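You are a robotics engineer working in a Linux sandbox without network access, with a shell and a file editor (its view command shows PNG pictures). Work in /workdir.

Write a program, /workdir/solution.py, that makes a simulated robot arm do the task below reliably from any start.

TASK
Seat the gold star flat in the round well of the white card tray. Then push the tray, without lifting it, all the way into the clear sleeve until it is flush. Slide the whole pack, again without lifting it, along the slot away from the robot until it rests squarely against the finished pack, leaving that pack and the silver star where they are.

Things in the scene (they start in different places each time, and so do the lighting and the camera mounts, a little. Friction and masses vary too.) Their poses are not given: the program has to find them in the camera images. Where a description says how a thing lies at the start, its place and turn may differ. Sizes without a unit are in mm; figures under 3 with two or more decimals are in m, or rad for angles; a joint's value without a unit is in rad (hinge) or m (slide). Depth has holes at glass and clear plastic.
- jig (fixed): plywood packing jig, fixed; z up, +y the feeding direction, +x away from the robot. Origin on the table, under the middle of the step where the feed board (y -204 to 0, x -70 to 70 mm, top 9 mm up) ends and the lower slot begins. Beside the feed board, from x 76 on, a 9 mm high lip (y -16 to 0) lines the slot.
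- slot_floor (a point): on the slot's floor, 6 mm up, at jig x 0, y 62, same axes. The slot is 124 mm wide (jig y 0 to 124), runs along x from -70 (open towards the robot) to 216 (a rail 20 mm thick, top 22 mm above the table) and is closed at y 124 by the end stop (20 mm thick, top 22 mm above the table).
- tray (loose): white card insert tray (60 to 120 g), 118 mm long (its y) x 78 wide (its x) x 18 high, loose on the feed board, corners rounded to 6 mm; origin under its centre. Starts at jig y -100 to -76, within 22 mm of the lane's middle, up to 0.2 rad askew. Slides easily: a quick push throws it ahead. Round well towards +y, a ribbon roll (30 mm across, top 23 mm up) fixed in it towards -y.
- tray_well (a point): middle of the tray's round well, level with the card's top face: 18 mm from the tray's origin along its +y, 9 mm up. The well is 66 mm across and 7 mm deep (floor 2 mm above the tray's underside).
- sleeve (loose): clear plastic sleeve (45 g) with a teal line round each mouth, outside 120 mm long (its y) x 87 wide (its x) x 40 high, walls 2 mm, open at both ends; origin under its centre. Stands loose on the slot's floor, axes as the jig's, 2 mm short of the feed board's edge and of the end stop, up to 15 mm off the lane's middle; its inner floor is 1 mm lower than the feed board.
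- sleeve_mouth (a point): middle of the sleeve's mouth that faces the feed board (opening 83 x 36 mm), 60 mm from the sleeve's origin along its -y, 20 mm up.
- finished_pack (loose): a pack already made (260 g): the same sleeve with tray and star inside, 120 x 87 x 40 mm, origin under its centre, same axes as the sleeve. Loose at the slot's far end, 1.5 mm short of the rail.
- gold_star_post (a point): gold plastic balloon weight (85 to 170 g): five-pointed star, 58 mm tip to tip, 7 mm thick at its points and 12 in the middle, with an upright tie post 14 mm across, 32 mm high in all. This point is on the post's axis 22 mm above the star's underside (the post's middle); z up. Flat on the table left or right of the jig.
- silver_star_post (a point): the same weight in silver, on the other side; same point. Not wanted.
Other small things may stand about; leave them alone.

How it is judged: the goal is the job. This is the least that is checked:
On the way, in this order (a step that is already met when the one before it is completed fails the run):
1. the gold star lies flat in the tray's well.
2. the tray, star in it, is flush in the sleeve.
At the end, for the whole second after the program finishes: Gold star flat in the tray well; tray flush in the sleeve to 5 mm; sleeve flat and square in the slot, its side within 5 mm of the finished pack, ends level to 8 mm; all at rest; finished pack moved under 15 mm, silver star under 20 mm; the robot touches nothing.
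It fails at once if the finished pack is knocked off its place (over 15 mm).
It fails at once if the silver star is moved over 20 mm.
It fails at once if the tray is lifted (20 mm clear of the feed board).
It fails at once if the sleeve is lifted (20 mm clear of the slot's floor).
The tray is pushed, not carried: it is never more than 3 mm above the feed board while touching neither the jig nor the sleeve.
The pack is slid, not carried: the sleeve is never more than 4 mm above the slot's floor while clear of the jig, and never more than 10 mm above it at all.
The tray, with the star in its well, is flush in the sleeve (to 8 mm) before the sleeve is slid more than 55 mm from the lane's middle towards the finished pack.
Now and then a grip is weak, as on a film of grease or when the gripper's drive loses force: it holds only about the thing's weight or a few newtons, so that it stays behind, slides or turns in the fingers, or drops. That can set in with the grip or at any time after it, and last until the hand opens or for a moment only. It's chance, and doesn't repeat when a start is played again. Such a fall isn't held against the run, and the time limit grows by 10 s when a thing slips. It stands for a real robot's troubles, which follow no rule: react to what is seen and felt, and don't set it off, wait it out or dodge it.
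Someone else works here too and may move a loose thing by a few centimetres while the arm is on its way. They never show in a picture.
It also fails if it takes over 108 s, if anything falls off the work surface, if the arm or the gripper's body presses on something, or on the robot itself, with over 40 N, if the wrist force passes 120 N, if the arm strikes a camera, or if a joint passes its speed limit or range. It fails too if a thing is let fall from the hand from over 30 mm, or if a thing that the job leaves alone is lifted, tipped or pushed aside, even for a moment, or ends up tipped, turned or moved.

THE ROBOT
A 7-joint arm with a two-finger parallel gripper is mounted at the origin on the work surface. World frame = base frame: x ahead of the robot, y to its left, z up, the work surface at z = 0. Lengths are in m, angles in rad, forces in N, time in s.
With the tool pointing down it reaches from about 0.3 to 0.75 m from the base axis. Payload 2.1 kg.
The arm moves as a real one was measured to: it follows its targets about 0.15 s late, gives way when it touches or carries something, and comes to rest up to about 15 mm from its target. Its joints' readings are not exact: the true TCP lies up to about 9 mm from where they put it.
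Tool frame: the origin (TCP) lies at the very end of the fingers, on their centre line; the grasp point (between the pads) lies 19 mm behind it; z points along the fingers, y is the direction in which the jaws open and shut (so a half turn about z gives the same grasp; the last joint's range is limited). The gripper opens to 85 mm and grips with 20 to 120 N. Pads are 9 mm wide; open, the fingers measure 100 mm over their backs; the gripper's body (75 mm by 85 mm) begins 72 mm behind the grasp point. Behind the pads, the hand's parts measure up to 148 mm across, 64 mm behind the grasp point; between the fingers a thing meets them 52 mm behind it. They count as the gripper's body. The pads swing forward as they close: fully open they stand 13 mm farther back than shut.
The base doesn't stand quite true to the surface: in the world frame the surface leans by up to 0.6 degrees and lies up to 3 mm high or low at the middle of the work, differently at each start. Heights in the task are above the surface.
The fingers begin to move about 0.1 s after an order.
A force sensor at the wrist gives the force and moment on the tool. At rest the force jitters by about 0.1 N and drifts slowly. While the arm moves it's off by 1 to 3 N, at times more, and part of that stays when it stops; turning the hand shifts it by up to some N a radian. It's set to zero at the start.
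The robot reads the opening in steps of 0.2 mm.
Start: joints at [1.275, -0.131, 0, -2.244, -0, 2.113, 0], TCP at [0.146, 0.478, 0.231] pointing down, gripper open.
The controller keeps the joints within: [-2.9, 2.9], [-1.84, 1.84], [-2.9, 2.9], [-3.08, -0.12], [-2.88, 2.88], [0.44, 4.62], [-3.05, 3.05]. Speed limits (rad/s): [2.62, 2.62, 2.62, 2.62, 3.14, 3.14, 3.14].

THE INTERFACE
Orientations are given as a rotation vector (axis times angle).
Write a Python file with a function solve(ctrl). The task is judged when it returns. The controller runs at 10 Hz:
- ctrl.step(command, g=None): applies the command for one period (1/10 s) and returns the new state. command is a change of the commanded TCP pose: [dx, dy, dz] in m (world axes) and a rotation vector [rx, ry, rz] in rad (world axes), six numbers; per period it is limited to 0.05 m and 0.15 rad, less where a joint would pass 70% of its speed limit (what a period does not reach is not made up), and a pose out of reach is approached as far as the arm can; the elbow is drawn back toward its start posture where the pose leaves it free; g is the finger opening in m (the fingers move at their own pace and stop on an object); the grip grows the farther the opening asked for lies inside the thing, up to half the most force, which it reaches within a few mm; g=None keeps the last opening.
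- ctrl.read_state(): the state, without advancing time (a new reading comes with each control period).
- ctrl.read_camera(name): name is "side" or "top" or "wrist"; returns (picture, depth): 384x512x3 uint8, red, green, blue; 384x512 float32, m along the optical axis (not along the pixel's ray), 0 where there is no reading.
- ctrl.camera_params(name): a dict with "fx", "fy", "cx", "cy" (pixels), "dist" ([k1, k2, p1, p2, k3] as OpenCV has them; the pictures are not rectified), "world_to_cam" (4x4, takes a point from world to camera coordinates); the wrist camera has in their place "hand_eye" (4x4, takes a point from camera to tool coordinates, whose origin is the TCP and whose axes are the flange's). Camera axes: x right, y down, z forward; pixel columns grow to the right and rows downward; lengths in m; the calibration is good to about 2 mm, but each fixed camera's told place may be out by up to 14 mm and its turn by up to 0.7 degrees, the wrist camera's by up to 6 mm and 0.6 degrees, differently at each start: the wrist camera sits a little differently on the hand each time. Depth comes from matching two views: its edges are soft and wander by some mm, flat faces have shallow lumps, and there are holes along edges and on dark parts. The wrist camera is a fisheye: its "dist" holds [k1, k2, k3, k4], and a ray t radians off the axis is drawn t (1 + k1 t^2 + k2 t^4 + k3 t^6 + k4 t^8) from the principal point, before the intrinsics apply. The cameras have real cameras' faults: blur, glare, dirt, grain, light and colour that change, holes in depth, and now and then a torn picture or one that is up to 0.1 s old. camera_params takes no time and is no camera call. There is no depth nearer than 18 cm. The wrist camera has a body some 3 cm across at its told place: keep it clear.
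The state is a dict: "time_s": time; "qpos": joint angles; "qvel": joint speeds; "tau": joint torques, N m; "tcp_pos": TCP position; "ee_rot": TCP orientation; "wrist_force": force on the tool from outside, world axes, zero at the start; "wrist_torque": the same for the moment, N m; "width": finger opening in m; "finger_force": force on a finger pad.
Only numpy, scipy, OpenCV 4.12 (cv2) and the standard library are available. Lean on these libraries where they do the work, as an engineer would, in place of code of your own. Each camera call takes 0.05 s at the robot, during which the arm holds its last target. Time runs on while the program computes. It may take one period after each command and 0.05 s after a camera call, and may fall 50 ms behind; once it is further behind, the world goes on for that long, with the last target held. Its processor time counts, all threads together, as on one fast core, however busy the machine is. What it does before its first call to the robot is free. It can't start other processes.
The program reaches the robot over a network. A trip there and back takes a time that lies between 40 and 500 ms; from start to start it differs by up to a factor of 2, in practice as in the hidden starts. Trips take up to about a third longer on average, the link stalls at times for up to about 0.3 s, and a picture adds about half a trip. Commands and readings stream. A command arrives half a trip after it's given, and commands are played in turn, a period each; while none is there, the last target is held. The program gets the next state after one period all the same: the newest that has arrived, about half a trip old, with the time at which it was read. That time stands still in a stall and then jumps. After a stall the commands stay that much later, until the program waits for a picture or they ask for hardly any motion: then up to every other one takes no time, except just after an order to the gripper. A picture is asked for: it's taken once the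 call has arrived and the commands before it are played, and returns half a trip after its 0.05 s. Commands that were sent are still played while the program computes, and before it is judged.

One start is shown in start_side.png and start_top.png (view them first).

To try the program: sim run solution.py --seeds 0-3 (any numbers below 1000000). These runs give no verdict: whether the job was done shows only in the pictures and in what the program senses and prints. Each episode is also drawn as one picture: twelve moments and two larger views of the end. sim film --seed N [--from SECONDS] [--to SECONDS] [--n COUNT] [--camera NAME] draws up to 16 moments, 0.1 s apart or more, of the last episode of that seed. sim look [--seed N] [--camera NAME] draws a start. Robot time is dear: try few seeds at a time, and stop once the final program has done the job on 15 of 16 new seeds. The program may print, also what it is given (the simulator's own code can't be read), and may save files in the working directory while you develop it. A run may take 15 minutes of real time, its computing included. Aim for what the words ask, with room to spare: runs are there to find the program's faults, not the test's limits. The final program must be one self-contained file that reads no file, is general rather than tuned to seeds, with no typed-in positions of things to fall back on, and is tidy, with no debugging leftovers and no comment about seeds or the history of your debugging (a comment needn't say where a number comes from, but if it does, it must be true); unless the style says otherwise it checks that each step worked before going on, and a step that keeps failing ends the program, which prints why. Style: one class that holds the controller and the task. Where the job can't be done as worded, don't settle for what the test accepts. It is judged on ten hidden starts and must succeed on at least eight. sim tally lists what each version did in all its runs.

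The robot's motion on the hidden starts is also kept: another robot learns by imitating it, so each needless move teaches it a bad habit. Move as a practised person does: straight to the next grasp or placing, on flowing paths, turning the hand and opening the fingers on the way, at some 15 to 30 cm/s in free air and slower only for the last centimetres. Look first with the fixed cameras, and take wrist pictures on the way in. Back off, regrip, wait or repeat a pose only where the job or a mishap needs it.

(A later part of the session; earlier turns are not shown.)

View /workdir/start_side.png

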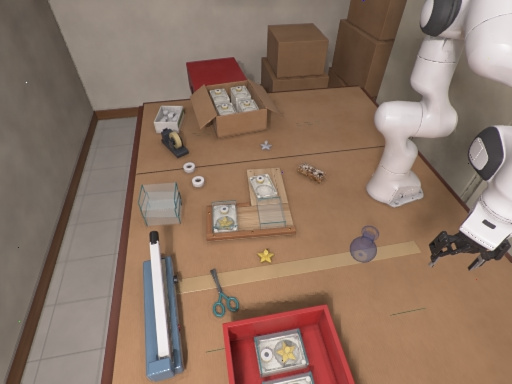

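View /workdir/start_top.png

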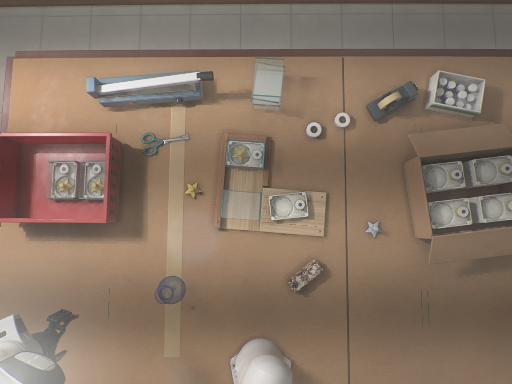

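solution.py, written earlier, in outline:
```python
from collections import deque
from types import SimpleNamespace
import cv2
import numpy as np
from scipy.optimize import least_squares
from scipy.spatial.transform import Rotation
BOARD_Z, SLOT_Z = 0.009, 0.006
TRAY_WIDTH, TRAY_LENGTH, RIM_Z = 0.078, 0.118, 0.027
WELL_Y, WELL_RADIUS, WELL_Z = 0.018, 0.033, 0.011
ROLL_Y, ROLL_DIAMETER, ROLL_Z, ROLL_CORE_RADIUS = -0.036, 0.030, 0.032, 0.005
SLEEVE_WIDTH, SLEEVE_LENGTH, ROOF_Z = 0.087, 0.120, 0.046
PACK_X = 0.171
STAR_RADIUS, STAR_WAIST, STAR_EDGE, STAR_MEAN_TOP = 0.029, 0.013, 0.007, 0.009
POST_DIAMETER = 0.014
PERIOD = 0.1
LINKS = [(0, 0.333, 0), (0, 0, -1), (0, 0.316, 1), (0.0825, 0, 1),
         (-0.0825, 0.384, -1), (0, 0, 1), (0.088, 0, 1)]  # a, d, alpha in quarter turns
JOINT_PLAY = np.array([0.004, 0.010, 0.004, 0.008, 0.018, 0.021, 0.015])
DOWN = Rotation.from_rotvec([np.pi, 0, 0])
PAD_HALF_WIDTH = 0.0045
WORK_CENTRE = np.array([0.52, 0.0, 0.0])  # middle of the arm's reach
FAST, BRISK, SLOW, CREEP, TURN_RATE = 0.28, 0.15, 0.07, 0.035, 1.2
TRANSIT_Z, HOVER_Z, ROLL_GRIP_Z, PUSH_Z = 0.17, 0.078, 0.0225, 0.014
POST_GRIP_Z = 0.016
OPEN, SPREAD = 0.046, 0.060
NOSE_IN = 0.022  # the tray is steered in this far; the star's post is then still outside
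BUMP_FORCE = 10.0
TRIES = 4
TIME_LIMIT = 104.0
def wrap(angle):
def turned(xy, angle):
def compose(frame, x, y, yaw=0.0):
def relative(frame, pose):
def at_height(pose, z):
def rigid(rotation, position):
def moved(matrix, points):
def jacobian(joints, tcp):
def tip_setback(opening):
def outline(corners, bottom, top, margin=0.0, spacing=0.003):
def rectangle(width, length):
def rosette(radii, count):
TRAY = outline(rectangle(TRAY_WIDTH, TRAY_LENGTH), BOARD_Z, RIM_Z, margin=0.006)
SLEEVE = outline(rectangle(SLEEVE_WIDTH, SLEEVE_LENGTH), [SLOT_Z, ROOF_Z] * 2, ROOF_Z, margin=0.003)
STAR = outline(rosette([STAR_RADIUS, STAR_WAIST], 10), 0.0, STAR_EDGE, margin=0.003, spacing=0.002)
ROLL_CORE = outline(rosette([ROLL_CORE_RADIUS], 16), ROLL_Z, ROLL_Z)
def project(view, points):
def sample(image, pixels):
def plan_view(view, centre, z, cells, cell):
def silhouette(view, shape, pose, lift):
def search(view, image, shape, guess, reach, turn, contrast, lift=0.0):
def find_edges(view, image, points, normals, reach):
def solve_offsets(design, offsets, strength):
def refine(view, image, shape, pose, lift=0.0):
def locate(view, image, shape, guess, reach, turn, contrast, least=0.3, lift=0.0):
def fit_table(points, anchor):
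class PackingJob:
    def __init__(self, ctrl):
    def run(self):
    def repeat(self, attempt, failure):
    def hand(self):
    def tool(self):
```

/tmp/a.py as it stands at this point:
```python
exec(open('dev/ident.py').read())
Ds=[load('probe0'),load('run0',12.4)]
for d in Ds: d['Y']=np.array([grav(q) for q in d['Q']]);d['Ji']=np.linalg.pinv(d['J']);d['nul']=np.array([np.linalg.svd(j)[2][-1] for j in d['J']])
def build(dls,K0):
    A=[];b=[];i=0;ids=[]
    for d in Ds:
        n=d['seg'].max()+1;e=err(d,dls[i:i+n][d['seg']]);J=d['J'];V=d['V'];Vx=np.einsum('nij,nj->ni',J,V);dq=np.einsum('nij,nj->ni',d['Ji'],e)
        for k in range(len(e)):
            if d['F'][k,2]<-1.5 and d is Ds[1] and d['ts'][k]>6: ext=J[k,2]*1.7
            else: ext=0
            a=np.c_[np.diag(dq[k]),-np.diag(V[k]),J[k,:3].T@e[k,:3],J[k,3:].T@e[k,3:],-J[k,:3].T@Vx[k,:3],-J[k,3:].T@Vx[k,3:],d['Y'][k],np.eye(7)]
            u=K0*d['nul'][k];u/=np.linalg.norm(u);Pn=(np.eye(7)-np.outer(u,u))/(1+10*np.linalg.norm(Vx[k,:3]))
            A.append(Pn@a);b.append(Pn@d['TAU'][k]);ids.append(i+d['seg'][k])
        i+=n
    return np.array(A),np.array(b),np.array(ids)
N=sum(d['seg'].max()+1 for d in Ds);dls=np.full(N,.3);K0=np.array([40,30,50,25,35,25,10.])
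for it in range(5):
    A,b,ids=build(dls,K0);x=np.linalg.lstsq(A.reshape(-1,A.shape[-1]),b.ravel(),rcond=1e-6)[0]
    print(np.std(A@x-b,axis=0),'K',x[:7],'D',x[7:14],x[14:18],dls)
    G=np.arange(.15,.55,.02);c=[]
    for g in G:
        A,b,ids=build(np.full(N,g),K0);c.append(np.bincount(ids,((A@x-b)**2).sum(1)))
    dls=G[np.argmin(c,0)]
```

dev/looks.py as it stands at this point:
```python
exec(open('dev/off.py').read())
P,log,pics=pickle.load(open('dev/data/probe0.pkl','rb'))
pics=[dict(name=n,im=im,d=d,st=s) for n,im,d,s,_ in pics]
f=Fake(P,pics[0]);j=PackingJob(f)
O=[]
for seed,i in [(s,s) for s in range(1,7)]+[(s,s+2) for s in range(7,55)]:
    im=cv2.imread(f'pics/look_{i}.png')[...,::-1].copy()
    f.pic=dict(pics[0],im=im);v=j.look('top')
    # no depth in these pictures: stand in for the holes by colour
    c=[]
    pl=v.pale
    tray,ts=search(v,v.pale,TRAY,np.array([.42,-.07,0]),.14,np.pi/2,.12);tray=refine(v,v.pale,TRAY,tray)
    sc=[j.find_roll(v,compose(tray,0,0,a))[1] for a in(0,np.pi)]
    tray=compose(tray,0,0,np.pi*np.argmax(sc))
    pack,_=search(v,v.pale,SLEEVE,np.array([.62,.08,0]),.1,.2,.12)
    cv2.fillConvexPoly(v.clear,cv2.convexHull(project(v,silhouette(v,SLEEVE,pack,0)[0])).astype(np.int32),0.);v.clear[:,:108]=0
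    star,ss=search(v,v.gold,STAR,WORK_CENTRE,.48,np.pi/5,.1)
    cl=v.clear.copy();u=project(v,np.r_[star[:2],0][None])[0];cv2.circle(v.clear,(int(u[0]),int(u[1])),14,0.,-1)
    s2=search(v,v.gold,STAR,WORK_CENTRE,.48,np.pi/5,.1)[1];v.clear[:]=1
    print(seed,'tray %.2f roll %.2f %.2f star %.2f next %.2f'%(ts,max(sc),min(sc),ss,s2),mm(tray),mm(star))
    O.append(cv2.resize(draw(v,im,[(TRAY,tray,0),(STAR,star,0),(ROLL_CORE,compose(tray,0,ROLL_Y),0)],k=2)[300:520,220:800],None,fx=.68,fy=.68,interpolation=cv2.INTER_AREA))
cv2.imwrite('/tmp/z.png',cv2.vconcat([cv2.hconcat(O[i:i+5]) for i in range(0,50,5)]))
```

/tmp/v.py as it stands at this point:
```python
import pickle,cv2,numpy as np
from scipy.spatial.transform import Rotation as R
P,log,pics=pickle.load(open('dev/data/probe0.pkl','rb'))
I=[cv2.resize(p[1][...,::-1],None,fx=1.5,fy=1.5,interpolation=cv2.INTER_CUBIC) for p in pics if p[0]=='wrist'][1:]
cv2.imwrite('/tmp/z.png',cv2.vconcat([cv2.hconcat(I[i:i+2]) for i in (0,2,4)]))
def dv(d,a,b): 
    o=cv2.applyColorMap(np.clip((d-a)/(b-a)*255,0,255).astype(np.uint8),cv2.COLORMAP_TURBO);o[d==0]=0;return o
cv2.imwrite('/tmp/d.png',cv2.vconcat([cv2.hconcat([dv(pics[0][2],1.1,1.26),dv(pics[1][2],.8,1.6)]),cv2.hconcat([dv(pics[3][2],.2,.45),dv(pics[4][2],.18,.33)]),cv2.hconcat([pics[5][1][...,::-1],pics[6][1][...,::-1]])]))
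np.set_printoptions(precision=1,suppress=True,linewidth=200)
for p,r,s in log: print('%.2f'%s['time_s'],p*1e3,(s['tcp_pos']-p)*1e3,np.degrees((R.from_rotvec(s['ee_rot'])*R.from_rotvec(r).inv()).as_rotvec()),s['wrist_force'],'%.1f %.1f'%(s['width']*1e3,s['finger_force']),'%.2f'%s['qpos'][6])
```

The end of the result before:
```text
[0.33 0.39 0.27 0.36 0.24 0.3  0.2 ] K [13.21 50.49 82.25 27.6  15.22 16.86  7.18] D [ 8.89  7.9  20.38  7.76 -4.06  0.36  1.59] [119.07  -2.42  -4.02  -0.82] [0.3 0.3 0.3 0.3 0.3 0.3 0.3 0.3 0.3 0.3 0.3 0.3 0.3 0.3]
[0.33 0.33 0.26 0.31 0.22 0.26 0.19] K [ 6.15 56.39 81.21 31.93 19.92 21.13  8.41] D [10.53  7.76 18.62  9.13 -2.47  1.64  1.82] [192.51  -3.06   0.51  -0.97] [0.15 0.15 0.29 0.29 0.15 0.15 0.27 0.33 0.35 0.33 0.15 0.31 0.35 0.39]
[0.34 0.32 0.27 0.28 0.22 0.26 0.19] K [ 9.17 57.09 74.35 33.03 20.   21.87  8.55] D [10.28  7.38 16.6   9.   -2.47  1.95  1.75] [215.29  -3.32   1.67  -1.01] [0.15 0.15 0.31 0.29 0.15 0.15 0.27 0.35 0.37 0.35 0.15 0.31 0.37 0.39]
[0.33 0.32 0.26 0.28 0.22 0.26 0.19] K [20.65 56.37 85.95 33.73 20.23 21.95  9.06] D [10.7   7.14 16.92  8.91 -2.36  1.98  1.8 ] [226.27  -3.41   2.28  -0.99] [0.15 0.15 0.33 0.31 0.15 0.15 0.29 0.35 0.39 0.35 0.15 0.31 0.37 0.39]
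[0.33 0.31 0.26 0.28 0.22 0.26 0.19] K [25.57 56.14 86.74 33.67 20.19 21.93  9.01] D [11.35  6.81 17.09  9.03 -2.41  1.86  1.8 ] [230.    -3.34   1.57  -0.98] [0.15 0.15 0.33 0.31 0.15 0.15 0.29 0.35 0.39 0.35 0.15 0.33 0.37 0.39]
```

```bash
cd /workdir; which gcc cc g++; cat > dev/simfit.py <<'E'
exec(open('/workdir/dev/ident.py').read())
Q0=np.array([1.275,-.131,0,-2.244,0,2.113,0])
MS=[4.97,.65,3.23,3.59,1.23,1.67,.74+1.2];COM=np.array([[0,0,-.04],[0,-.03,0],[.028,.039,-.067],[-.053,.104,.027],[-.012,.041,-.038],[.06,-.014,-.01],[0,0,.125]]);IN=[.02,.01,.03,.025,.025,.004,.008]
def mass(q):
    Tm=np.eye(4);Z=[];O=[];M=np.zeros((7,7))
    for i,((a,d,al),t) in enumerate(zip(DH,q)):
        ca,sa,c,s=np.cos(al),np.sin(al),np.cos(t),np.sin(t)
        Tm=Tm@np.array([[c,-s,0,a],[s*ca,c*ca,-sa,-d*sa],[s*sa,c*sa,ca,d*ca],[0,0,0,1]]);Z.append(Tm[:3,2]);O.append(Tm[:3,3])
        p=Tm[:3,:3]@COM[i]+Tm[:3,3];Jv=np.cross(Z,p-np.array(O));Jw=np.array(Z)
        M[:i+1,:i+1]+=MS[i]*Jv@Jv.T+IN[i]*Jw@Jw.T
    return M
def ikstep(q,p,r,g):
    for it in range(3):
        x,m,J=fk(q,L);Ji=np.linalg.pinv(J)
        q=q+Ji@np.r_[p-x,(r*R.from_matrix(m).inv()).as_rotvec()]+(g*(np.eye(7)-Ji@J)@(Q0-q) if it==0 else 0)
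    return q
def targets(d,g):
    q=d['Q'][0].copy();o=[]
    for p,r in zip(d['C'],d['RC']): q=ikstep(q,p,r,g);o.append(q)
    return np.array(o)
h=.0125
def prep(d,g):
    d['tt']=np.arange(d['ts'][0],d['ts'][-1]+h,h);q=np.stack([np.interp(d['tt'][::8],d['ts'],d['Q'][:,j]) for j in range(7)],1)
    d['M']=np.array([mass(x) for x in q]);d['Jf']=np.array([fk(x,0)[2] for x in q]);d['Jt']=np.array([fk(x,L)[2] for x in q]);d['QT']=targets(d,g)
names=dict(Kq=[40,30,50,25,35,25,10],Kx=[400,15],Dq=[4,6,5,5,3,2,1],Dx=[37,2],F=[.8,.8,.6,.8,.5,.4,.4],arm=[.3,.1])
X0=np.log(np.concatenate([np.array(v,float) for v in names.values()]));NP=len(X0)
def mats(Pm,Jf,M):
    Kq,Kx,Dq,Dx,F,arm=Pm[:,:7],Pm[:,7:9],Pm[:,9:16],Pm[:,16:18],Pm[:,18:25],Pm[:,25:27];I=np.eye(7)
    A=Jf[:3].T@Jf[:3];B=Jf[3:].T@Jf[3:]
    K=Kq[:,None]*I+Kx[:,0,None,None]*A+Kx[:,1,None,None]*B;Dm=Dq[:,None]*I+Dx[:,0,None,None]*A+Dx[:,1,None,None]*B
    MM=M+np.repeat(arm,[4,3],1)[:,None]*I
    return K,Dm,MM,np.linalg.inv(MM+h*Dm+h*h*K),F
def adv(q,v,f,qt,K,Dm,MM,W,F,ext):
    u=np.einsum('bij,bj->bi',W,np.einsum('bij,bj->bi',MM,v)+h*(np.einsum('bij,bj->bi',K,qt-q)+ext-f))
    for sw in range(2):
        for j in range(7):
            nf=np.clip(f[:,j]+u[:,j]/(h*W[:,j,j]),-F[:,j],F[:,j]);u-=h*W[:,:,j]*(nf-f[:,j])[:,None];f[:,j]=nf
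    return q+h*u,u,f
def sim(d,X,bias,dl):
    B=len(X);Pm=np.exp(X);q=np.tile(d['Q'][0],(B,1));v=q*0;f=q*0;out=[]
    QT=np.array([np.stack([np.interp(d['tt'],np.maximum.accumulate(d['T']+x[d['seg']]),d['QT'][:,j]) for j in range(7)],1) for x in dl])
    for n,t in enumerate(d['tt']):
        if n%8==0: m=mats(Pm,d['Jf'][n//8],d['M'][n//8])
        q,v,f=adv(q,v,f,QT[:,n],*m,bias-(d['load'](t)*d['Jt'][n//8][2] if 'load' in d else 0));out.append(q)
    out=np.array(out);u=(d['ts']-d['tt'][0])/h;i=np.clip(u.astype(int),0,len(out)-2);w=(u-i)[:,None,None]
    return out[i]*(1-w)+out[i+1]*w
def fit(Ds,x=None,iters=12):
    ns=[d['seg'].max()+1 for d in Ds]
    p0=np.r_[X0,np.zeros(7*len(Ds)),np.concatenate([np.full(n,d.get('dl',.33)) for n,d in zip(ns,Ds)])]
    sc=np.r_[np.full(NP,.5),np.full(7*len(Ds),.3),np.full(sum(ns),.05)]
    def res(Ps,show=False):
        o=[];k=NP+7*len(Ds)
        for i,d in enumerate(Ds):
            q=sim(d,Ps[:,:NP],Ps[:,NP+7*i:NP+7*i+7],Ps[:,k:k+ns[i]]);k+=ns[i]
            e=np.einsum('nij,nbj->bni',d['J'],q-d['Q'][:,None])*np.r_[1e3,1e3,1e3,150,150,150]
            vx=np.einsum('nij,nj->ni',d['J'],d['V']);w=1/(1+15*np.linalg.norm(vx[:,:3],axis=1)+2*abs(vx[:,5]))
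            e=e*w[:,None]
            if show: print('rms',np.sqrt((e[0]**2).mean(0)))
            o.append((e/(1+(e/2)**2)**.25).reshape(len(Ps),-1))
        return np.hstack(o+[(Ps-p0)/sc*1.5])
    p=p0.copy()
    if x is not None:p[:NP]=x
    for it in range(iters):
        r=res(np.vstack([p,p+np.diag(sc*.04)]));Jc=((r[1:]-r[0])/.04).T
        c=np.array([p-sc*np.linalg.solve(Jc.T@Jc+lam*np.eye(len(p)),Jc.T@r[0]) for lam in(.1,3,30,300,3000,1e9)])
        cost=(res(c)**2).sum(1);p=c[cost.argmin()]
    print('cost',cost.min());res(p[None],True);k=0
    for n,v in names.items(): print(n,np.exp(p[k:k+len(v)]));k+=len(v)
    print('bias',p[NP:NP+7*len(Ds)].reshape(-1,7),'dl',p[NP+7*len(Ds):]);return p
if __name__=='__main__':
    Ds=[load('probe0'),load('run0',12.4)];Ds[1]['load']=lambda t:1.6*(t>6.4)
    for g in(.005,.01,.02,.03,.05):
        print(g,[np.abs(targets(d,g)-d['Q'])[:,2].mean() for d in Ds])
    g=min((.005,.01,.02,.03,.05),key=lambda g:np.abs(targets(Ds[0],g)-Ds[0]['Q'])[:,2].mean())
    for d in Ds:prep(d,g)
    np.save('/workdir/dev/armfit.npy',fit(Ds))
E
time OMP_NUM_THREADS=1 python3 dev/simfit.py
```

```text
0.005 [np.float64(0.5360401923232072), np.float64(0.23554946552827727)]
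0.01 [np.float64(0.5291589538507366), np.float64(0.238286164071649)]
0.02 [np.float64(0.5212006422505571), np.float64(0.24161183810620204)]
0.03 [np.float64(0.5173982587187501), np.float64(0.24351851183220702)]
0.05 [np.float64(0.5146563964122116), np.float64(0.24607866537235076)]
cost 1984.6381068677824
rms [1.42 1.14 3.3  0.49 1.02 1.05]
rms [1.72 1.09 1.96 0.66 0.71 0.61]
Kq [ 19.76  32.43  29.89 105.24  19.68  11.25   9.39]
Kx [660.74  10.39]
Dq [3.36 4.43 5.22 9.6  7.82 2.65 1.59]
Dx [58.25  2.27]
F [0.82 1.96 0.66 0.28 0.49 0.39 0.19]
arm [0.68 0.08]
bias [[ 0.15 -0.62 -0.19  0.35 -0.44  0.26 -0.03]
 [-0.3  -0.56  0.31 -0.05  0.22  0.23  0.09]] dl [0.33 0.33 0.33 0.31 0.33 0.33 0.34 0.34 0.31 0.54 0.33 0.32 0.36 0.35]
which: no gcc in (/usr/local/sbin:/usr/local/bin:/usr/sbin:/usr/bin:/sbin:/bin)
which: no cc in (/usr/local/sbin:/usr/local/bin:/usr/sbin:/usr/bin:/sbin:/bin)
which: no g++ in (/usr/local/sbin:/usr/local/bin:/usr/sbin:/usr/bin:/sbin:/bin)

real	0m12.800s
user	0m12.638s
sys	0m0.116s
```

```bash
cd /workdir; sed -i 's/@(Q0-q) if/@((Q0-q)*np.eye(7)[2]) if/; s/(.005,.01,.02,.03,.05)/(.02,.03,.04,.05,.07,.1,.2)/g' dev/simfit.py; time OMP_NUM_THREADS=1 python3 dev/simfit.py
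```

```text
0.02 [np.float64(0.19665114361866853), np.float64(0.13629066339338058)]
0.03 [np.float64(0.11905522865842008), np.float64(0.10154388340641869)]
0.04 [np.float64(0.06901892014453716), np.float64(0.07317465107955401)]
0.05 [np.float64(0.03556757182833369), np.float64(0.05058827526721424)]
0.07 [np.float64(0.023330677167261588), np.float64(0.04416823216654537)]
0.1 [np.float64(0.0489029133859684), np.float64(0.06488310197734687)]
0.2 [np.float64(0.08245632746033152), np.float64(0.10885478486031687)]
cost 357.10726923471674
rms [0.33 0.31 0.16 0.09 0.14 0.8 ]
rms [0.71 1.07 0.84 0.33 0.44 0.52]
Kq [26.17 22.75 42.76 34.98 20.66 16.84  9.23]
Kx [527.46   8.06]
Dq [4.44 5.31 4.38 7.14 3.51 2.35 1.35]
Dx [44.07  1.71]
F [0.6  1.07 0.85 0.72 0.58 0.59 0.25]
arm [0.29 0.09]
bias [[ 0.12  0.63  0.19 -0.23  0.03 -0.03  0.02]
 [-0.3   0.25  0.07  0.06  0.07  0.    0.02]] dl [0.33 0.33 0.33 0.32 0.33 0.33 0.34 0.36 0.34 0.32 0.33 0.32 0.37 0.36]

real	0m13.222s
user	0m13.074s
sys	0m0.128s
```

```bash
cd /workdir; sed -i 's/(.02,.03,.04,.05,.07,.1,.2)/(.055,.06,.065)/g' dev/simfit.py; OMP_NUM_THREADS=1 python3 dev/simfit.py
cat > dev/bench.py <<'E'
import os;os.environ['OMP_NUM_THREADS']='1';os.environ['OPENBLAS_NUM_THREADS']='1'
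_n=__name__;__name__='x';exec(open('/workdir/dev/simfit.py').read());__name__=_n
sys.path.insert(0,'/workdir')
import solution as S
from solution import *
from multiprocessing import Pool
FIT=np.load('/workdir/dev/armfit.npy')
class Arm:
    def __init__(s,rng,trip):
        x=FIT[:NP].copy();x[:18]+=rng.normal(0,.06,18);x[18:25]+=rng.normal(0,.12,7)+rng.normal(0,.1)
        s.P=np.exp(x)[None];s.bias=rng.normal(0,.15,7);s.bias[1]+=.3;s.q=Q0[None].copy();s.v=s.q*0;s.f=s.q*0;s.qt=Q0.copy();s.p,m,_=fk(Q0,L);s.r=R.from_matrix(m)
        s.n=int(round(trip/.1));s.buf=[];s.t=0;s.ext=np.zeros(3);s.rng=rng;s.rec();s.tr=[];s.extra=0
    def rec(s):
        x,m,J=fk(s.q[0],L);s.x=x;s.buf.append(dict(time_s=s.t,qpos=s.q[0].copy(),qvel=s.v[0].copy(),tcp_pos=x,ee_rot=R.from_matrix(m).as_rotvec(),wrist_force=np.zeros(3),width=.03,finger_force=0))
    def read_state(s): return s.buf[max(0,len(s.buf)-1-s.n-s.extra)]
    def run(s,q1):
        q=s.q[0];m=mats(s.P,fk(q,0)[2],mass(q));e=s.bias+fk(q,L)[2][:3].T@s.ext
        for i in range(8): s.q,s.v,s.f=adv(s.q,s.v,s.f,s.qt+(q1-s.qt)*(i+1)/8,*m,e)
        s.qt=q1;s.t+=.1;s.rec();s.tr.append(s.x)
    def step(s,c,g=None):
        s.p=s.p+c[:3];s.r=R.from_rotvec(c[3:])*s.r;s.run(ikstep(s.qt,s.p,s.r,.06))
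        if s.rng.random()<.015 and s.extra<3:s.extra+=s.rng.integers(1,3)
        return s.read_state()
    def picture(s):
        s.extra=0
        for i in range(int(1.5*s.n)+2): s.run(s.qt)
def job(cls,a):
    j=cls.__new__(cls);cls.read_lens=lambda s,n:None
    a.camera_params=lambda n:dict(hand_eye=np.eye(4));j.__init__(a);return j
def pic(j,a):
    a.picture();j.state=a.read_state();j.after_picture()
def episode(args):
    cls,seed,trip=args;rng=np.random.default_rng(seed);a=Arm(rng,trip);j=job(cls,a);U=rng.uniform;o=[]
    star=np.array([U(.33,.58),rng.choice([-1,1])*U(.25,.4)]);yaw=rng.choice([0,0,1.3]);well=np.array([U(.41,.52),U(-.15,.05)]);ty=(-1.57 if yaw==0 else 1.57)+U(-.3,.3)
    hv=np.r_[star+U(-.018,.018,2),.078,yaw];j.move((hv,FAST));j.pause(2);pic(j,a)
    g=np.r_[star,.016,yaw];t=a.t;j.descend(g,.006);j.pause(2);o+=[np.linalg.norm(a.x[:2]-g[:2]),abs(a.x[2]-g[2])];T=a.t-t
    j.pause(2+a.n);a.ext[2]=-U(.85,1.7)
    j.move((g+[0,0,.062,0],BRISK),(np.r_[well+U(-.012,.012,2),.078,ty],FAST));j.pause(2);pic(j,a)
    g=np.r_[well,.026,ty];t=a.t;n=len(a.tr);j.descend(g,.012);j.pause(2);tr=np.array(a.tr[n:]);k=np.argmax(tr[:,2]<.034) or -1
    o+=[np.linalg.norm(tr[k,:2]-g[:2]),abs(a.x[2]-g[2])];T+=a.t-t;a.ext[2]=0;j.pause(2)
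    d=turned([1,0],ty);g=np.r_[well+d*.054,.0225,ty];t=a.t;j.approach_roll(g);j.pause(2);e=a.x-g[:3];o+=[abs(e[:2]@d),abs(turned(e[:2],-ty)[1]),abs(e[2])];T+=a.t-t
    j.pause(2+a.n);pic(j,a);t=a.t;g1=np.r_[g[:2]+[U(-.03,.03),U(0,.025)],g[2],ty+U(-.2,.2)];n=len(a.tr);j.enter(g1,g1+[0,.036,0,0]);j.pause(2)
    tr=np.array(a.tr[n:]);k=np.argmax(tr[:,1]>g1[1]+.014);o+=[abs(tr[k,0]-g1[0]),abs(tr[k:,0]-g1[0]).max()];T+=a.t-t
    return np.r_[np.array(o)*1e3,T]
def bench(cls,name,N=16,trips=(.1,.3,.6)):
    with Pool(4) as p:
        for trip in trips:
            r=np.array(p.map(episode,[(cls,s,trip) for s in range(N)]));print('%-22s'%name,trip,'mean',r.mean(0).round(1),'p90',np.percentile(r,90,axis=0).round(1))
E
cat > /tmp/a.py <<'E'
exec(open('dev/bench.py').read())
KQ=np.exp(FIT[:7]);KX=np.repeat(np.exp(FIT[7:9]),3);FR=np.exp(FIT[18:25])
class A(PackingJob):
    ff=0;al=.35;eps=.001;usetrim=0;dead=.0004;vmax=.1
    def after_picture(s): s.history.extend([s.history[0]]*14)
    def descend(s,g,ex): s.move((g+[0,0,.028,0],BRISK),(g,CREEP),exact=ex)
    def approach_roll(s,g): s.move((np.r_[g[:2],s.target[2],g[3]],SLOW),(g,CREEP),exact=.002)
    def enter(s,a,b): s.move((a,SLOW),(b,CREEP),exact=.025)
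    def step(self, target, opening=None, free=(1, 1, 1)):
        self.target = np.array(target);position=self.target[:3].copy()
        rotation = Rotation.from_rotvec([0, 0, target[3]]) * DOWN
        aim = position + self.trim
        q=self.state['qpos'];jac=fk(q,L)[2];Jf=fk(q,0)[2];Ji=np.linalg.pinv(jac)
        a=aim if self.usetrim else position
        twist = np.r_[a - self.aim[0], (rotation * self.aim[1].inv()).as_rotvec()]
        self.q3=getattr(self,'q3',0.)
        dq=Ji@twist-.06*self.q3*(np.eye(7)-Ji@jac)[2];self.q3+=dq[2]
        self.play = np.clip(self.play + dq / self.eps, -1, 1)
        K=np.diag(KQ)+Jf.T@(KX[:,None]*Jf)
        lead = jac @ np.linalg.solve(K,self.ff*FR*self.play)
        shift = aim + lead[:3] - self.sent[0]
        turn = (Rotation.from_rotvec(lead[3:]) * rotation * self.sent[1].inv()).as_rotvec()
        self.aim = a, rotation
        self.sent = self.sent[0] + shift, Rotation.from_rotvec(turn) * self.sent[1]
        self.history.appendleft((position, self.trim))
        last_time = self.state["time_s"]
        self.state = self.ctrl.step(np.r_[shift, turn], opening)
        if self.state["time_s"] > last_time: self.update_trim(np.array(free))
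    def update_trim(self, free):
        ages = np.arange(0, len(self.history) - 1, 0.1)
        past = np.array(self.history).reshape(-1, 6)
        past = np.array([np.interp(ages, np.arange(len(past)), column) for column in past.T]).T
        errors = past[:, :3] - self.state["tcp_pos"]
        cost = np.sum((errors / 0.002) ** 2, axis=1) + ((ages * PERIOD - self.delay) / 0.15) ** 2
        now = cost[:-1].argmin()
        speed = np.linalg.norm(past[now, :3] - past[now + 1, :3]) / (0.1 * PERIOD)
        self.error = errors[now]
        if speed > 0.1: self.delay += 0.2 * (ages[now] * PERIOD - self.delay)
        if speed<self.vmax and np.linalg.norm(self.error * free) > self.dead:
            self.trim = np.clip(self.trim + self.al * free * (past[now, 3:] + self.error - self.trim), -0.015, 0.015)
def mk(**k):
    n='C'+str(len(globals()));c=type(n,(A,),k);globals()[n]=c;return c
if __name__=='__main__':
  print('star xy z | well xy z | roll along across z | mouth, max | T')
  for k in [dict(ff=0),dict(ff=.7),dict(ff=1),dict(ff=1,al=.2),dict(ff=.8,usetrim=1),dict(ff=.9,eps=.003)]:
    bench(mk(**k),str(k))
E
time python3 /tmp/a.py
```

```text
0.055 [np.float64(0.023375808097096606), np.float64(0.04267070994006319)]
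0.06 [np.float64(0.016055067371220786), np.float64(0.0389153403675052)]
0.065 [np.float64(0.017321075231890307), np.float64(0.04053778068227737)]
cost 361.69233005130474
rms [0.33 0.37 0.16 0.09 0.13 0.79]
rms [0.65 1.05 0.88 0.35 0.44 0.49]
Kq [25.28 24.71 65.71 37.31 19.74 15.62  9.21]
Kx [475.     9.06]
Dq [5.39 5.43 3.19 7.64 3.23 2.31 1.46]
Dx [40.61  1.87]
F [0.56 1.07 1.06 0.7  0.57 0.58 0.27]
arm [0.3 0.1]
bias [[-0.01  0.62 -0.07 -0.22  0.03 -0.02  0.02]
 [-0.43  0.23  0.17  0.08  0.08  0.02  0.03]] dl [0.33 0.33 0.32 0.32 0.33 0.33 0.34 0.36 0.32 0.32 0.33 0.32 0.36 0.36]
star xy z | well xy z | roll along across z | mouth, max | T
{'ff': 0}              0.1 mean [0.7 1.4 1.  1.  1.1 0.7 1.1 1.  1.3 8.5] p90 [1.2 2.2 1.5 1.7 2.2 1.6 2.3 1.9 1.9 9. ]
{'ff': 0}              0.3 mean [0.9 0.8 1.2 0.6 1.1 0.6 1.1 1.7 2.2 9.3] p90 [1.7 1.6 1.7 1.2 1.5 1.  1.9 3.5 3.8 9.9]
{'ff': 0}              0.6 mean [1.4 0.8 2.3 1.1 1.1 0.9 0.9 2.2 2.7 9.4] p90 [ 2.   1.2  4.7  2.7  2.1  1.8  1.8  4.3  5.  11. ]
{'ff': 0.7}            0.1 mean [1.  0.8 1.  0.5 1.  0.5 0.9 1.2 1.4 7.8] p90 [1.6 1.1 1.5 1.1 2.1 1.2 1.5 2.  2.  8.8]
{'ff': 0.7}            0.3 mean [0.8 0.6 1.1 0.6 0.9 0.5 0.9 1.1 1.3 8.7] p90 [1.4 1.3 1.9 1.2 1.6 1.  1.6 2.7 2.7 9.6]
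{'ff': 0.7}            0.6 mean [1.  0.9 1.6 0.9 0.6 0.9 1.1 1.4 1.7 9.5] p90 [ 1.8  1.8  2.9  2.   1.2  2.   2.   2.4  2.8 10.5]
{'ff': 1}              0.1 mean [1.1 0.7 0.7 0.9 1.  1.1 0.8 0.7 0.9 7.5] p90 [2.2 1.3 1.3 1.7 2.2 1.9 1.4 1.2 1.2 8.2]
{'ff': 1}              0.3 mean [1.2 0.9 1.2 1.  1.2 1.1 0.8 0.8 1.1 8.8] p90 [2.  1.8 2.  2.1 2.5 1.9 1.4 1.7 1.7 9.6]
{'ff': 1}              0.6 mean [1.6 1.1 1.6 1.3 0.8 1.1 1.  1.2 1.5 9.3] p90 [ 2.7  1.8  2.7  3.5  1.2  2.2  1.5  2.7  2.9 11. ]
{'ff': 1, 'al': 0.2}   0.1 mean [1.1 0.6 0.8 1.1 1.1 0.7 0.6 0.7 0.9 7.9] p90 [1.9 1.  1.9 2.  2.2 1.3 1.3 1.4 1.7 8.9]
{'ff': 1, 'al': 0.2}   0.3 mean [1.  0.8 1.3 1.1 1.1 0.8 0.7 1.1 1.3 8.7] p90 [1.9 1.3 2.1 2.5 2.3 1.6 1.3 2.5 2.7 9.9]
{'ff': 1, 'al': 0.2}   0.6 mean [1.3 0.8 1.5 1.  0.8 0.9 0.8 0.8 1.5 9.4] p90 [ 2.2  1.9  2.2  1.8  1.3  1.5  1.6  2.4  2.7 10.8]
{'ff': 0.8, 'usetrim': 1} 0.1 mean [0.9 0.8 1.1 0.9 1.  0.6 1.  0.9 0.9 7.4] p90 [1.3 1.3 2.1 2.6 1.7 1.5 1.8 2.  2.3 8.3]
{'ff': 0.8, 'usetrim': 1} 0.3 mean [0.9 0.6 1.4 0.7 0.5 0.8 1.  0.7 0.9 8.2] p90 [1.3 0.9 2.3 1.2 1.1 1.4 2.1 1.2 1.9 8.9]
{'ff': 0.8, 'usetrim': 1} 0.6 mean [1.3 1.  1.7 1.1 0.6 0.6 0.9 1.2 1.4 8.9] p90 [2.  1.6 3.2 2.3 1.1 0.9 2.  2.4 2.6 9.8]
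{'ff': 0.9, 'eps': 0.003} 0.1 mean [0.9 0.6 0.8 0.7 0.8 0.8 1.  1.  1.2 7.6] p90 [2.  0.8 1.3 1.4 1.7 1.6 1.6 2.1 2.1 8.1]
{'ff': 0.9, 'eps': 0.003} 0.3 mean [0.9 0.5 1.1 0.8 0.7 0.7 0.8 1.  1.2 8.4] p90 [1.3 1.  1.9 1.5 1.3 1.3 1.6 2.8 2.8 9. ]
{'ff': 0.9, 'eps': 0.003} 0.6 mean [1.1 1.  1.7 1.2 0.6 1.  1.3 1.3 1.5 9.3] p90 [ 2.5  1.7  3.1  2.3  1.2  1.9  2.5  2.6  2.7 10.8]

real	0m33.618s
user	2m7.366s
sys	0m0.440s
```

```bash
cd /workdir; python3 - <<'E'
s=open('/tmp/a.py').read()
s=s[:s.index("if __name__")]
s=s.replace("    def step(self",'''    tol=.0012;up=.028;need=1;slow=CREEP
    def move(self, *legs, opening=None, free=(1, 1, 1), exact=0.0, holding=0.0):
        poses, times = [self.target], [0.0]
        for pose, speed in legs:
            change = pose - poses[-1]
            times.append(times[-1] + max(np.linalg.norm(change[:3]) / speed, abs(change[3]) / TURN_RATE, 1e-3))
            poses.append(pose)
        window = np.hanning(7)[1:-1]
        clock = np.arange(1 - len(window), np.ceil(times[-1] / PERIOD) + len(window)) * PERIOD
        path = np.array([np.convolve(np.interp(clock, times, column), window / window.sum(), "valid")
                         for column in np.transpose(poses)]).T
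        u=(poses[-1]-poses[-2])[:3];u/=np.linalg.norm(u)+1e-9;off=[1,1]
        patience=20
        def rec(): off.append(np.linalg.norm(np.cross(self.hand()[:3]-poses[-1][:3],u)))
        for pose in path[1:]:
            if np.linalg.norm(pose[:3] - path[-1, :3]) < exact:
                while patience and max(off[-self.need:]) > self.tol:
                    self.step(self.target, free=free);rec()
                    patience -= 1
                exact = 0.0
            self.step(pose, opening, free);rec()
    def step(self''',1).replace("[0,0,.028,0],BRISK),(g,CREEP)","[0,0,s.up,0],BRISK),(g,s.slow)")
s+='''
if __name__=='__main__':
  print('star xy z | well xy z | roll along across z | mouth, max | T')
  b=dict(ff=.8,usetrim=1)
  for k in [{},dict(need=2),dict(ff=.7),dict(ff=.6),dict(al=.25),dict(al=.5),dict(eps=.002),dict(eps=.0005),dict(up=.038,slow=.045),dict(vmax=.05),dict(vmax=.16),dict(dead=.0008),dict(usetrim=0)]:
    bench(mk(**{**b,**k}),str(k),24)
'''
open('/tmp/a2.py','w').write(s)
E
time python3 /tmp/a2.py
```

```text
star xy z | well xy z | roll along across z | mouth, max | T
{}                     0.1 mean [0.8 0.9 1.3 0.7 0.5 0.4 0.7 0.6 0.8 8.9] p90 [1.1 2.  2.2 1.3 1.  0.7 1.7 1.4 1.7 9.6]
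{}                     0.3 mean [ 0.6  0.6  1.5  0.6  0.5  0.5  0.5  0.6  0.9 10.2] p90 [ 0.8  1.1  2.4  1.1  1.2  0.9  1.3  1.2  1.6 11.1]
{}                     0.6 mean [ 1.   1.1  1.5  0.9  0.9  0.6  0.6  0.6  0.9 11.5] p90 [ 1.8  2.   2.9  1.4  1.8  1.2  1.6  1.7  1.9 12.6]
{'need': 2}            0.1 mean [0.7 0.8 1.1 0.7 0.4 0.4 0.6 0.6 0.7 9.9] p90 [ 1.   1.7  1.5  1.2  0.8  0.9  1.2  1.2  1.5 11.5]
{'need': 2}            0.3 mean [ 0.6  0.6  1.5  0.6  0.5  0.4  0.7  0.5  0.7 11.1] p90 [ 0.8  1.2  2.7  1.   1.   1.   1.5  1.4  1.8 12.5]
{'need': 2}            0.6 mean [ 1.   1.   1.5  0.8  0.9  0.5  0.5  0.6  0.8 12.4] p90 [ 1.6  1.7  2.5  1.6  1.8  1.1  1.7  1.5  1.7 13.5]
{'ff': 0.7}            0.1 mean [0.8 0.8 1.1 0.6 0.4 0.5 0.8 0.7 0.9 9.3] p90 [ 1.1  1.7  2.   1.6  1.   1.   1.6  1.7  2.1 10.5]
{'ff': 0.7}            0.3 mean [ 0.6  0.6  1.3  0.8  0.6  0.5  0.6  0.8  1.1 10.7] p90 [ 0.9  1.   2.1  1.3  1.2  1.   1.4  2.   2.2 11.6]
{'ff': 0.7}            0.6 mean [ 1.   1.   1.5  0.7  0.7  0.6  0.8  0.9  1.2 11.7] p90 [ 1.7  2.1  2.7  1.1  1.5  1.2  1.9  2.3  2.5 13.6]
{'ff': 0.6}            0.1 mean [0.7 0.8 1.1 0.6 0.6 0.4 0.8 0.7 1.1 9.5] p90 [ 1.1  1.7  1.7  1.8  1.   0.7  1.8  1.6  2.1 10.2]
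{'ff': 0.6}            0.3 mean [ 0.6  0.5  1.1  0.7  0.7  0.4  0.8  1.   1.3 10.9] p90 [ 1.   1.   2.   1.2  1.4  0.9  1.8  2.3  2.3 12.5]
{'ff': 0.6}            0.6 mean [ 1.   1.   1.5  0.7  0.8  0.6  0.8  0.7  1.1 12. ] p90 [ 1.5  1.8  2.7  1.4  1.7  1.3  1.8  1.5  2.1 13.4]
{'al': 0.25}           0.1 mean [0.7 0.8 1.1 0.8 0.5 0.4 0.5 0.7 0.9 8.9] p90 [1.2 1.6 1.8 1.8 1.1 0.8 1.4 1.3 1.6 9.7]
{'al': 0.25}           0.3 mean [ 0.6  0.6  1.4  0.7  0.6  0.3  0.5  1.   1.1 10.4] p90 [ 0.9  1.   2.2  1.   1.2  0.6  1.4  2.3  2.4 12.1]
{'al': 0.25}           0.6 mean [ 1.   0.9  1.2  0.7  0.7  0.6  0.6  0.6  0.8 11.7] p90 [ 1.6  1.7  2.   1.5  1.4  0.9  1.8  1.3  1.4 12.9]
{'al': 0.5}            0.1 mean [0.8 0.9 1.2 0.9 0.5 0.4 0.7 0.7 0.9 9.2] p90 [ 1.3  1.9  1.8  1.4  1.   0.8  1.6  1.4  1.8 10.8]
{'al': 0.5}            0.3 mean [ 0.6  0.6  1.7  0.6  0.6  0.6  0.6  1.   1.2 10.4] p90 [ 1.1  1.2  2.7  1.2  1.1  0.9  1.4  2.   2.2 11.9]
{'al': 0.5}            0.6 mean [ 1.   1.1  1.7  0.8  0.7  0.5  0.6  1.   1.2 11.7] p90 [ 1.6  1.7  3.3  1.3  1.4  1.2  1.9  2.2  2.3 13.2]
{'eps': 0.002}         0.1 mean [0.9 0.8 1.3 0.9 0.5 0.5 0.7 0.8 1.  9. ] p90 [ 1.4  1.8  2.3  2.   1.2  1.   1.6  1.7  1.9 10.6]
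{'eps': 0.002}         0.3 mean [ 0.6  0.6  1.3  0.7  0.6  0.5  0.6  0.8  1.  10.1] p90 [ 0.8  0.9  2.4  1.5  1.2  1.3  1.7  1.9  1.9 11.3]
{'eps': 0.002}         0.6 mean [ 0.9  1.1  1.6  0.8  0.8  0.6  0.6  0.7  0.9 11.5] p90 [ 1.6  2.3  2.7  1.5  1.6  1.3  1.5  1.5  1.9 12.6]
{'eps': 0.0005}        0.1 mean [0.8 0.9 1.2 0.9 0.4 0.4 0.6 0.7 0.9 8.9] p90 [1.2 2.  2.  2.  0.8 0.8 1.5 1.4 1.7 9.7]
{'eps': 0.0005}        0.3 mean [ 0.7  0.6  1.6  0.7  0.6  0.4  0.6  0.7  1.  10.6] p90 [ 0.9  1.2  2.2  1.   1.2  0.7  1.2  2.   2.2 11.9]
{'eps': 0.0005}        0.6 mean [ 1.1  1.   1.3  0.8  0.5  0.6  0.6  0.8  1.1 11.7] p90 [ 1.9  2.   2.4  1.4  1.2  1.4  1.7  2.2  2.2 12.8]
{'up': 0.038, 'slow': 0.045} 0.1 mean [1.  0.8 1.2 0.7 0.5 0.4 0.7 0.8 1.  9.1] p90 [ 1.6  1.6  1.7  1.3  1.   0.7  1.5  1.6  1.7 10.5]
{'up': 0.038, 'slow': 0.045} 0.3 mean [ 0.7  0.5  1.3  0.8  0.7  0.6  0.5  1.1  1.3 10.4] p90 [ 1.2  1.2  1.7  1.5  1.2  1.   1.6  2.1  2.2 11.8]
{'up': 0.038, 'slow': 0.045} 0.6 mean [ 1.2  1.   1.3  0.9  0.7  0.7  0.7  0.9  1.1 11.7] p90 [ 1.8  2.1  2.1  1.7  1.4  1.4  1.7  1.8  2.2 12.7]
{'vmax': 0.05}         0.1 mean [0.8 0.7 1.2 0.7 0.5 0.6 0.5 0.8 1.1 9.2] p90 [ 1.1  1.3  1.7  1.3  1.1  1.1  1.   1.9  1.9 10.2]
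{'vmax': 0.05}         0.3 mean [ 0.7  0.8  1.2  0.6  0.7  0.6  0.4  0.6  0.9 10.5] p90 [ 1.   1.2  2.2  1.2  1.2  1.4  1.4  1.2  1.7 11.5]
{'vmax': 0.05}         0.6 mean [ 0.8  0.8  1.4  0.8  0.7  0.4  0.5  0.8  1.  11.7] p90 [ 1.6  1.6  2.5  1.7  1.5  0.8  1.2  1.8  1.9 13. ]
{'vmax': 0.16}         0.1 mean [0.8 0.8 1.2 0.7 0.5 0.4 0.7 1.  1.1 9.1] p90 [1.3 1.8 1.9 1.3 0.9 0.7 1.5 1.8 2.  9.7]
{'vmax': 0.16}         0.3 mean [ 0.6  0.4  1.4  0.6  0.6  0.5  0.6  0.7  0.9 10.5] p90 [ 1.1  0.7  2.5  1.   1.5  1.   1.5  1.4  1.6 11.4]
{'vmax': 0.16}         0.6 mean [ 1.   1.   1.6  0.8  0.8  0.5  0.6  0.7  0.8 11.5] p90 [ 1.7  2.   3.3  1.5  1.7  1.1  1.7  1.6  1.6 12.8]
{'dead': 0.0008}       0.1 mean [0.9 0.9 1.3 0.7 0.5 0.4 0.7 0.7 0.8 8.9] p90 [1.3 1.8 2.2 1.4 1.1 0.8 1.6 1.5 1.7 9.7]
{'dead': 0.0008}       0.3 mean [ 0.6  0.6  1.4  0.6  0.5  0.5  0.6  0.6  0.8 10.3] p90 [ 0.9  1.   2.3  1.2  1.1  1.1  1.6  1.2  1.2 11.5]
{'dead': 0.0008}       0.6 mean [ 1.   1.1  1.5  0.9  0.8  0.7  0.6  0.7  0.9 11.5] p90 [ 1.8  2.   2.9  1.4  1.8  1.4  1.6  1.8  2.  12.6]
{'usetrim': 0}         0.1 mean [1.  0.8 1.1 0.6 0.6 0.5 1.  1.  1.3 9.5] p90 [ 1.6  1.6  1.9  1.4  1.1  1.1  1.9  2.1  2.4 11.5]
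{'usetrim': 0}         0.3 mean [ 0.9  1.   1.3  0.8  0.6  0.5  0.8  0.8  1.2 10.6] p90 [ 1.9  2.4  2.   1.3  1.   1.1  1.8  2.   2.2 11.9]
{'usetrim': 0}         0.6 mean [ 1.1  1.3  1.3  0.7  0.8  0.9  1.2  0.8  1.1 12.2] p90 [ 1.8  3.2  2.5  1.3  1.6  2.1  2.3  1.6  2.1 13.8]

real	2m9.153s
user	8m12.523s
sys	0m0.945s
```

```bash
cd /workdir; cat > /tmp/a.py <<'E'
exec(open('dev/off.py').read())
D=pickle.load(open('dev/data/run0.pkl','rb'))
def view(D,i):
    p=D['pics'][i];j=PackingJob(Fake(D['P'],p));j.hand_eye=p['hand_eye'];return j,j.look(),D['pics'][i+1]['know']
def dz(v,img,shape,pose,lift=0):
    for it in range(3):
        pts,n=silhouette(v,shape,pose,lift);e=find_edges(v,img,pts,np.c_[n,0*n[:,0]],.004)
        ray=pts-v.pose[:3,3];lev=np.sum(turned(pts[:,:2]-pose[:2],np.pi/2)*n,1)
        x=solve_offsets(np.c_[n,lev/.05,np.ones(len(n))],*e);pose=pose+x[:3]/[1,1,.05]
    return 'grow %.2f'%(x[3]*1e3)
O=[]
for i in(2,3,5,6):
    j,v,k=view(D,i);best=[]
    for Rr in np.arange(28,33.1,.5):
      for w in np.arange(11,17.1,.5):
        sh=outline(rosette([Rr/1e3,w/1e3],10),0.,.007,margin=.003,spacing=.002);p=refine(v,v.gold,sh,k['star'],k['star_z'])
        pts,n=silhouette(v,sh,p,k['star_z']);o,st=find_edges(v,v.gold,pts,np.c_[n,0*n[:,0]],.004);best.append((np.average(np.minimum(abs(o),.0015),weights=st)*1e3,Rr,w))
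    print(i,sorted(best)[:4],k['star_z'])
    s=k['star'];px=plan_view(v,s[:2],k['star_z']+.007,401,.0002);o=sample(D['pics'][i]['im'],px)[...,::-1].copy();cv2.circle(o,(200,200),145,(255,0,0));
    X=moved(v.pose,(v.lens.rays*v.depth[...,None]))[...,2].astype(np.float32);h=cv2.applyColorMap(np.clip((sample(X,px)-k['star_z']+.005)/.04*255,0,255).astype(np.uint8),cv2.COLORMAP_TURBO)
    g=cv2.cvtColor(np.clip(sample(v.gold,px)*400+60,0,255).astype(np.uint8),8);O.append(cv2.vconcat([o,g,h]))
    for r in(.012,.016,.02): print(r,(sample(X,project(v,np.c_[turned(rosette([r],5),s[2])+s[:2],np.full(5,k['star_z']+.009)])[None])-k['star_z'])*1e3)
cv2.imwrite('/tmp/z.png',cv2.hconcat(O))
j,v,k=view(D,3);print(dz(v,v.pale,TRAY,k['tray']),dz(v,v.pale,SLEEVE,np.array([.4235,.1115,.02])))
P,log,pics=pickle.load(open('dev/data/probe0.pkl','rb'))
for n,im,d,s,_ in pics[3:]:
    if n!='wrist':continue
    j=PackingJob(Fake(P,dict(name=n,im=im,d=d,st=s)));j.hand_eye=D['pics'][3]['hand_eye'];v=j.look()
    t=locate(v,v.pale,TRAY,k['tray'],.01,.05,.12);sl=locate(v,v.pale,SLEEVE,np.array([.4235,.1115,.02]),.01,.05,.12)
    P_=v.points;rel=np.array([relative(np.array([.43,.05,.02]),np.r_[p[:2],0])[:2] for p in P_])
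    print(dz(v,v.pale,TRAY,t),sl is not None and dz(v,v.pale,SLEEVE,sl),'board',np.median(P_[(abs(rel[:,0])<.06)&(rel[:,1]>-.04)&(rel[:,1]<-.01),2])*1e3)
E
python3 /tmp/a.py 2>&1 | sed 's/np.float64//g'
```

View /tmp/z.png

```text
numpy/_core/fromnumeric.py:3860: RuntimeWarning: Mean of empty slice.
  return _methods._mean(a, axis=axis, dtype=dtype,
numpy/_core/_methods.py:144: RuntimeWarning: invalid value encountered in scalar divide
  ret = ret.dtype.type(ret / rcount)
2 [((0.45851562315419886), (33.0), (17.0)), ((0.4623260025951001), (32.5), (17.0)), ((0.4840825262077915), (32.0), (17.0)), ((0.5401092478831908), (33.0), (16.5))] 0.0
0.012 [[60.8 32.5  9.7  8.7  8.8]]
0.016 [[ 8.4 26.2  7.6  7.6  8.5]]
0.02 [[4.9 8.3 8.  7.1 7. ]]
3 [((0.2864144250464581), (28.0), (13.5)), ((0.34365086851251403), (28.5), (13.5)), ((0.35927706912445767), (29.0), (12.5)), ((0.3623458967514915), (29.0), (13.0))] 0.06614783707200488
0.012 [[ 12.   11.6 182.8 182.8 182.8]]
0.016 [[ 99.7  11.3 182.8 182.8 182.8]]
0.02 [[ 11.   10.4 145.7 182.8 182.8]]
5 [((0.34021828327005915), (29.5), (14.5)), ((0.350165129411578), (30.5), (14.0)), ((0.3538836315963894), (30.0), (14.0)), ((0.36060611460866204), (28.5), (15.0))] 0.07320351947606601
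0.012 [[  5.1 208.2   8.5  13.3  12.3]]
0.016 [[  2.9 208.2   7.9  14.2  11.9]]
0.02 [[ 1.9 -2.7  6.2 15.5 12.4]]
6 [((0.3266587207442368), (29.0), (14.5)), ((0.3296175545804701), (29.5), (14.5)), ((0.34034086838304084), (29.5), (14.0)), ((0.3420416546826748), (30.0), (14.0))] 0.11020293801407748
0.012 [[  4.6 207.3   7.1  12.6  12.2]]
0.016 [[  3.3 207.3   6.4  14.4  12. ]]
0.02 [[ 0.7 -3.6  5.1 15.5 12.8]]
grow 1.07 grow 1.09
grow 0.51 grow 2.05 board 9.561661995885915
grow 1.02 grow 1.47 board 8.692412031656993
grow 1.34 False board nan
grow 1.25 grow 1.04 board 9.090868605965653
grow 1.24 grow 1.01 board 9.224703678439194
grow 1.79 grow 0.18 board 8.701022853791082
```

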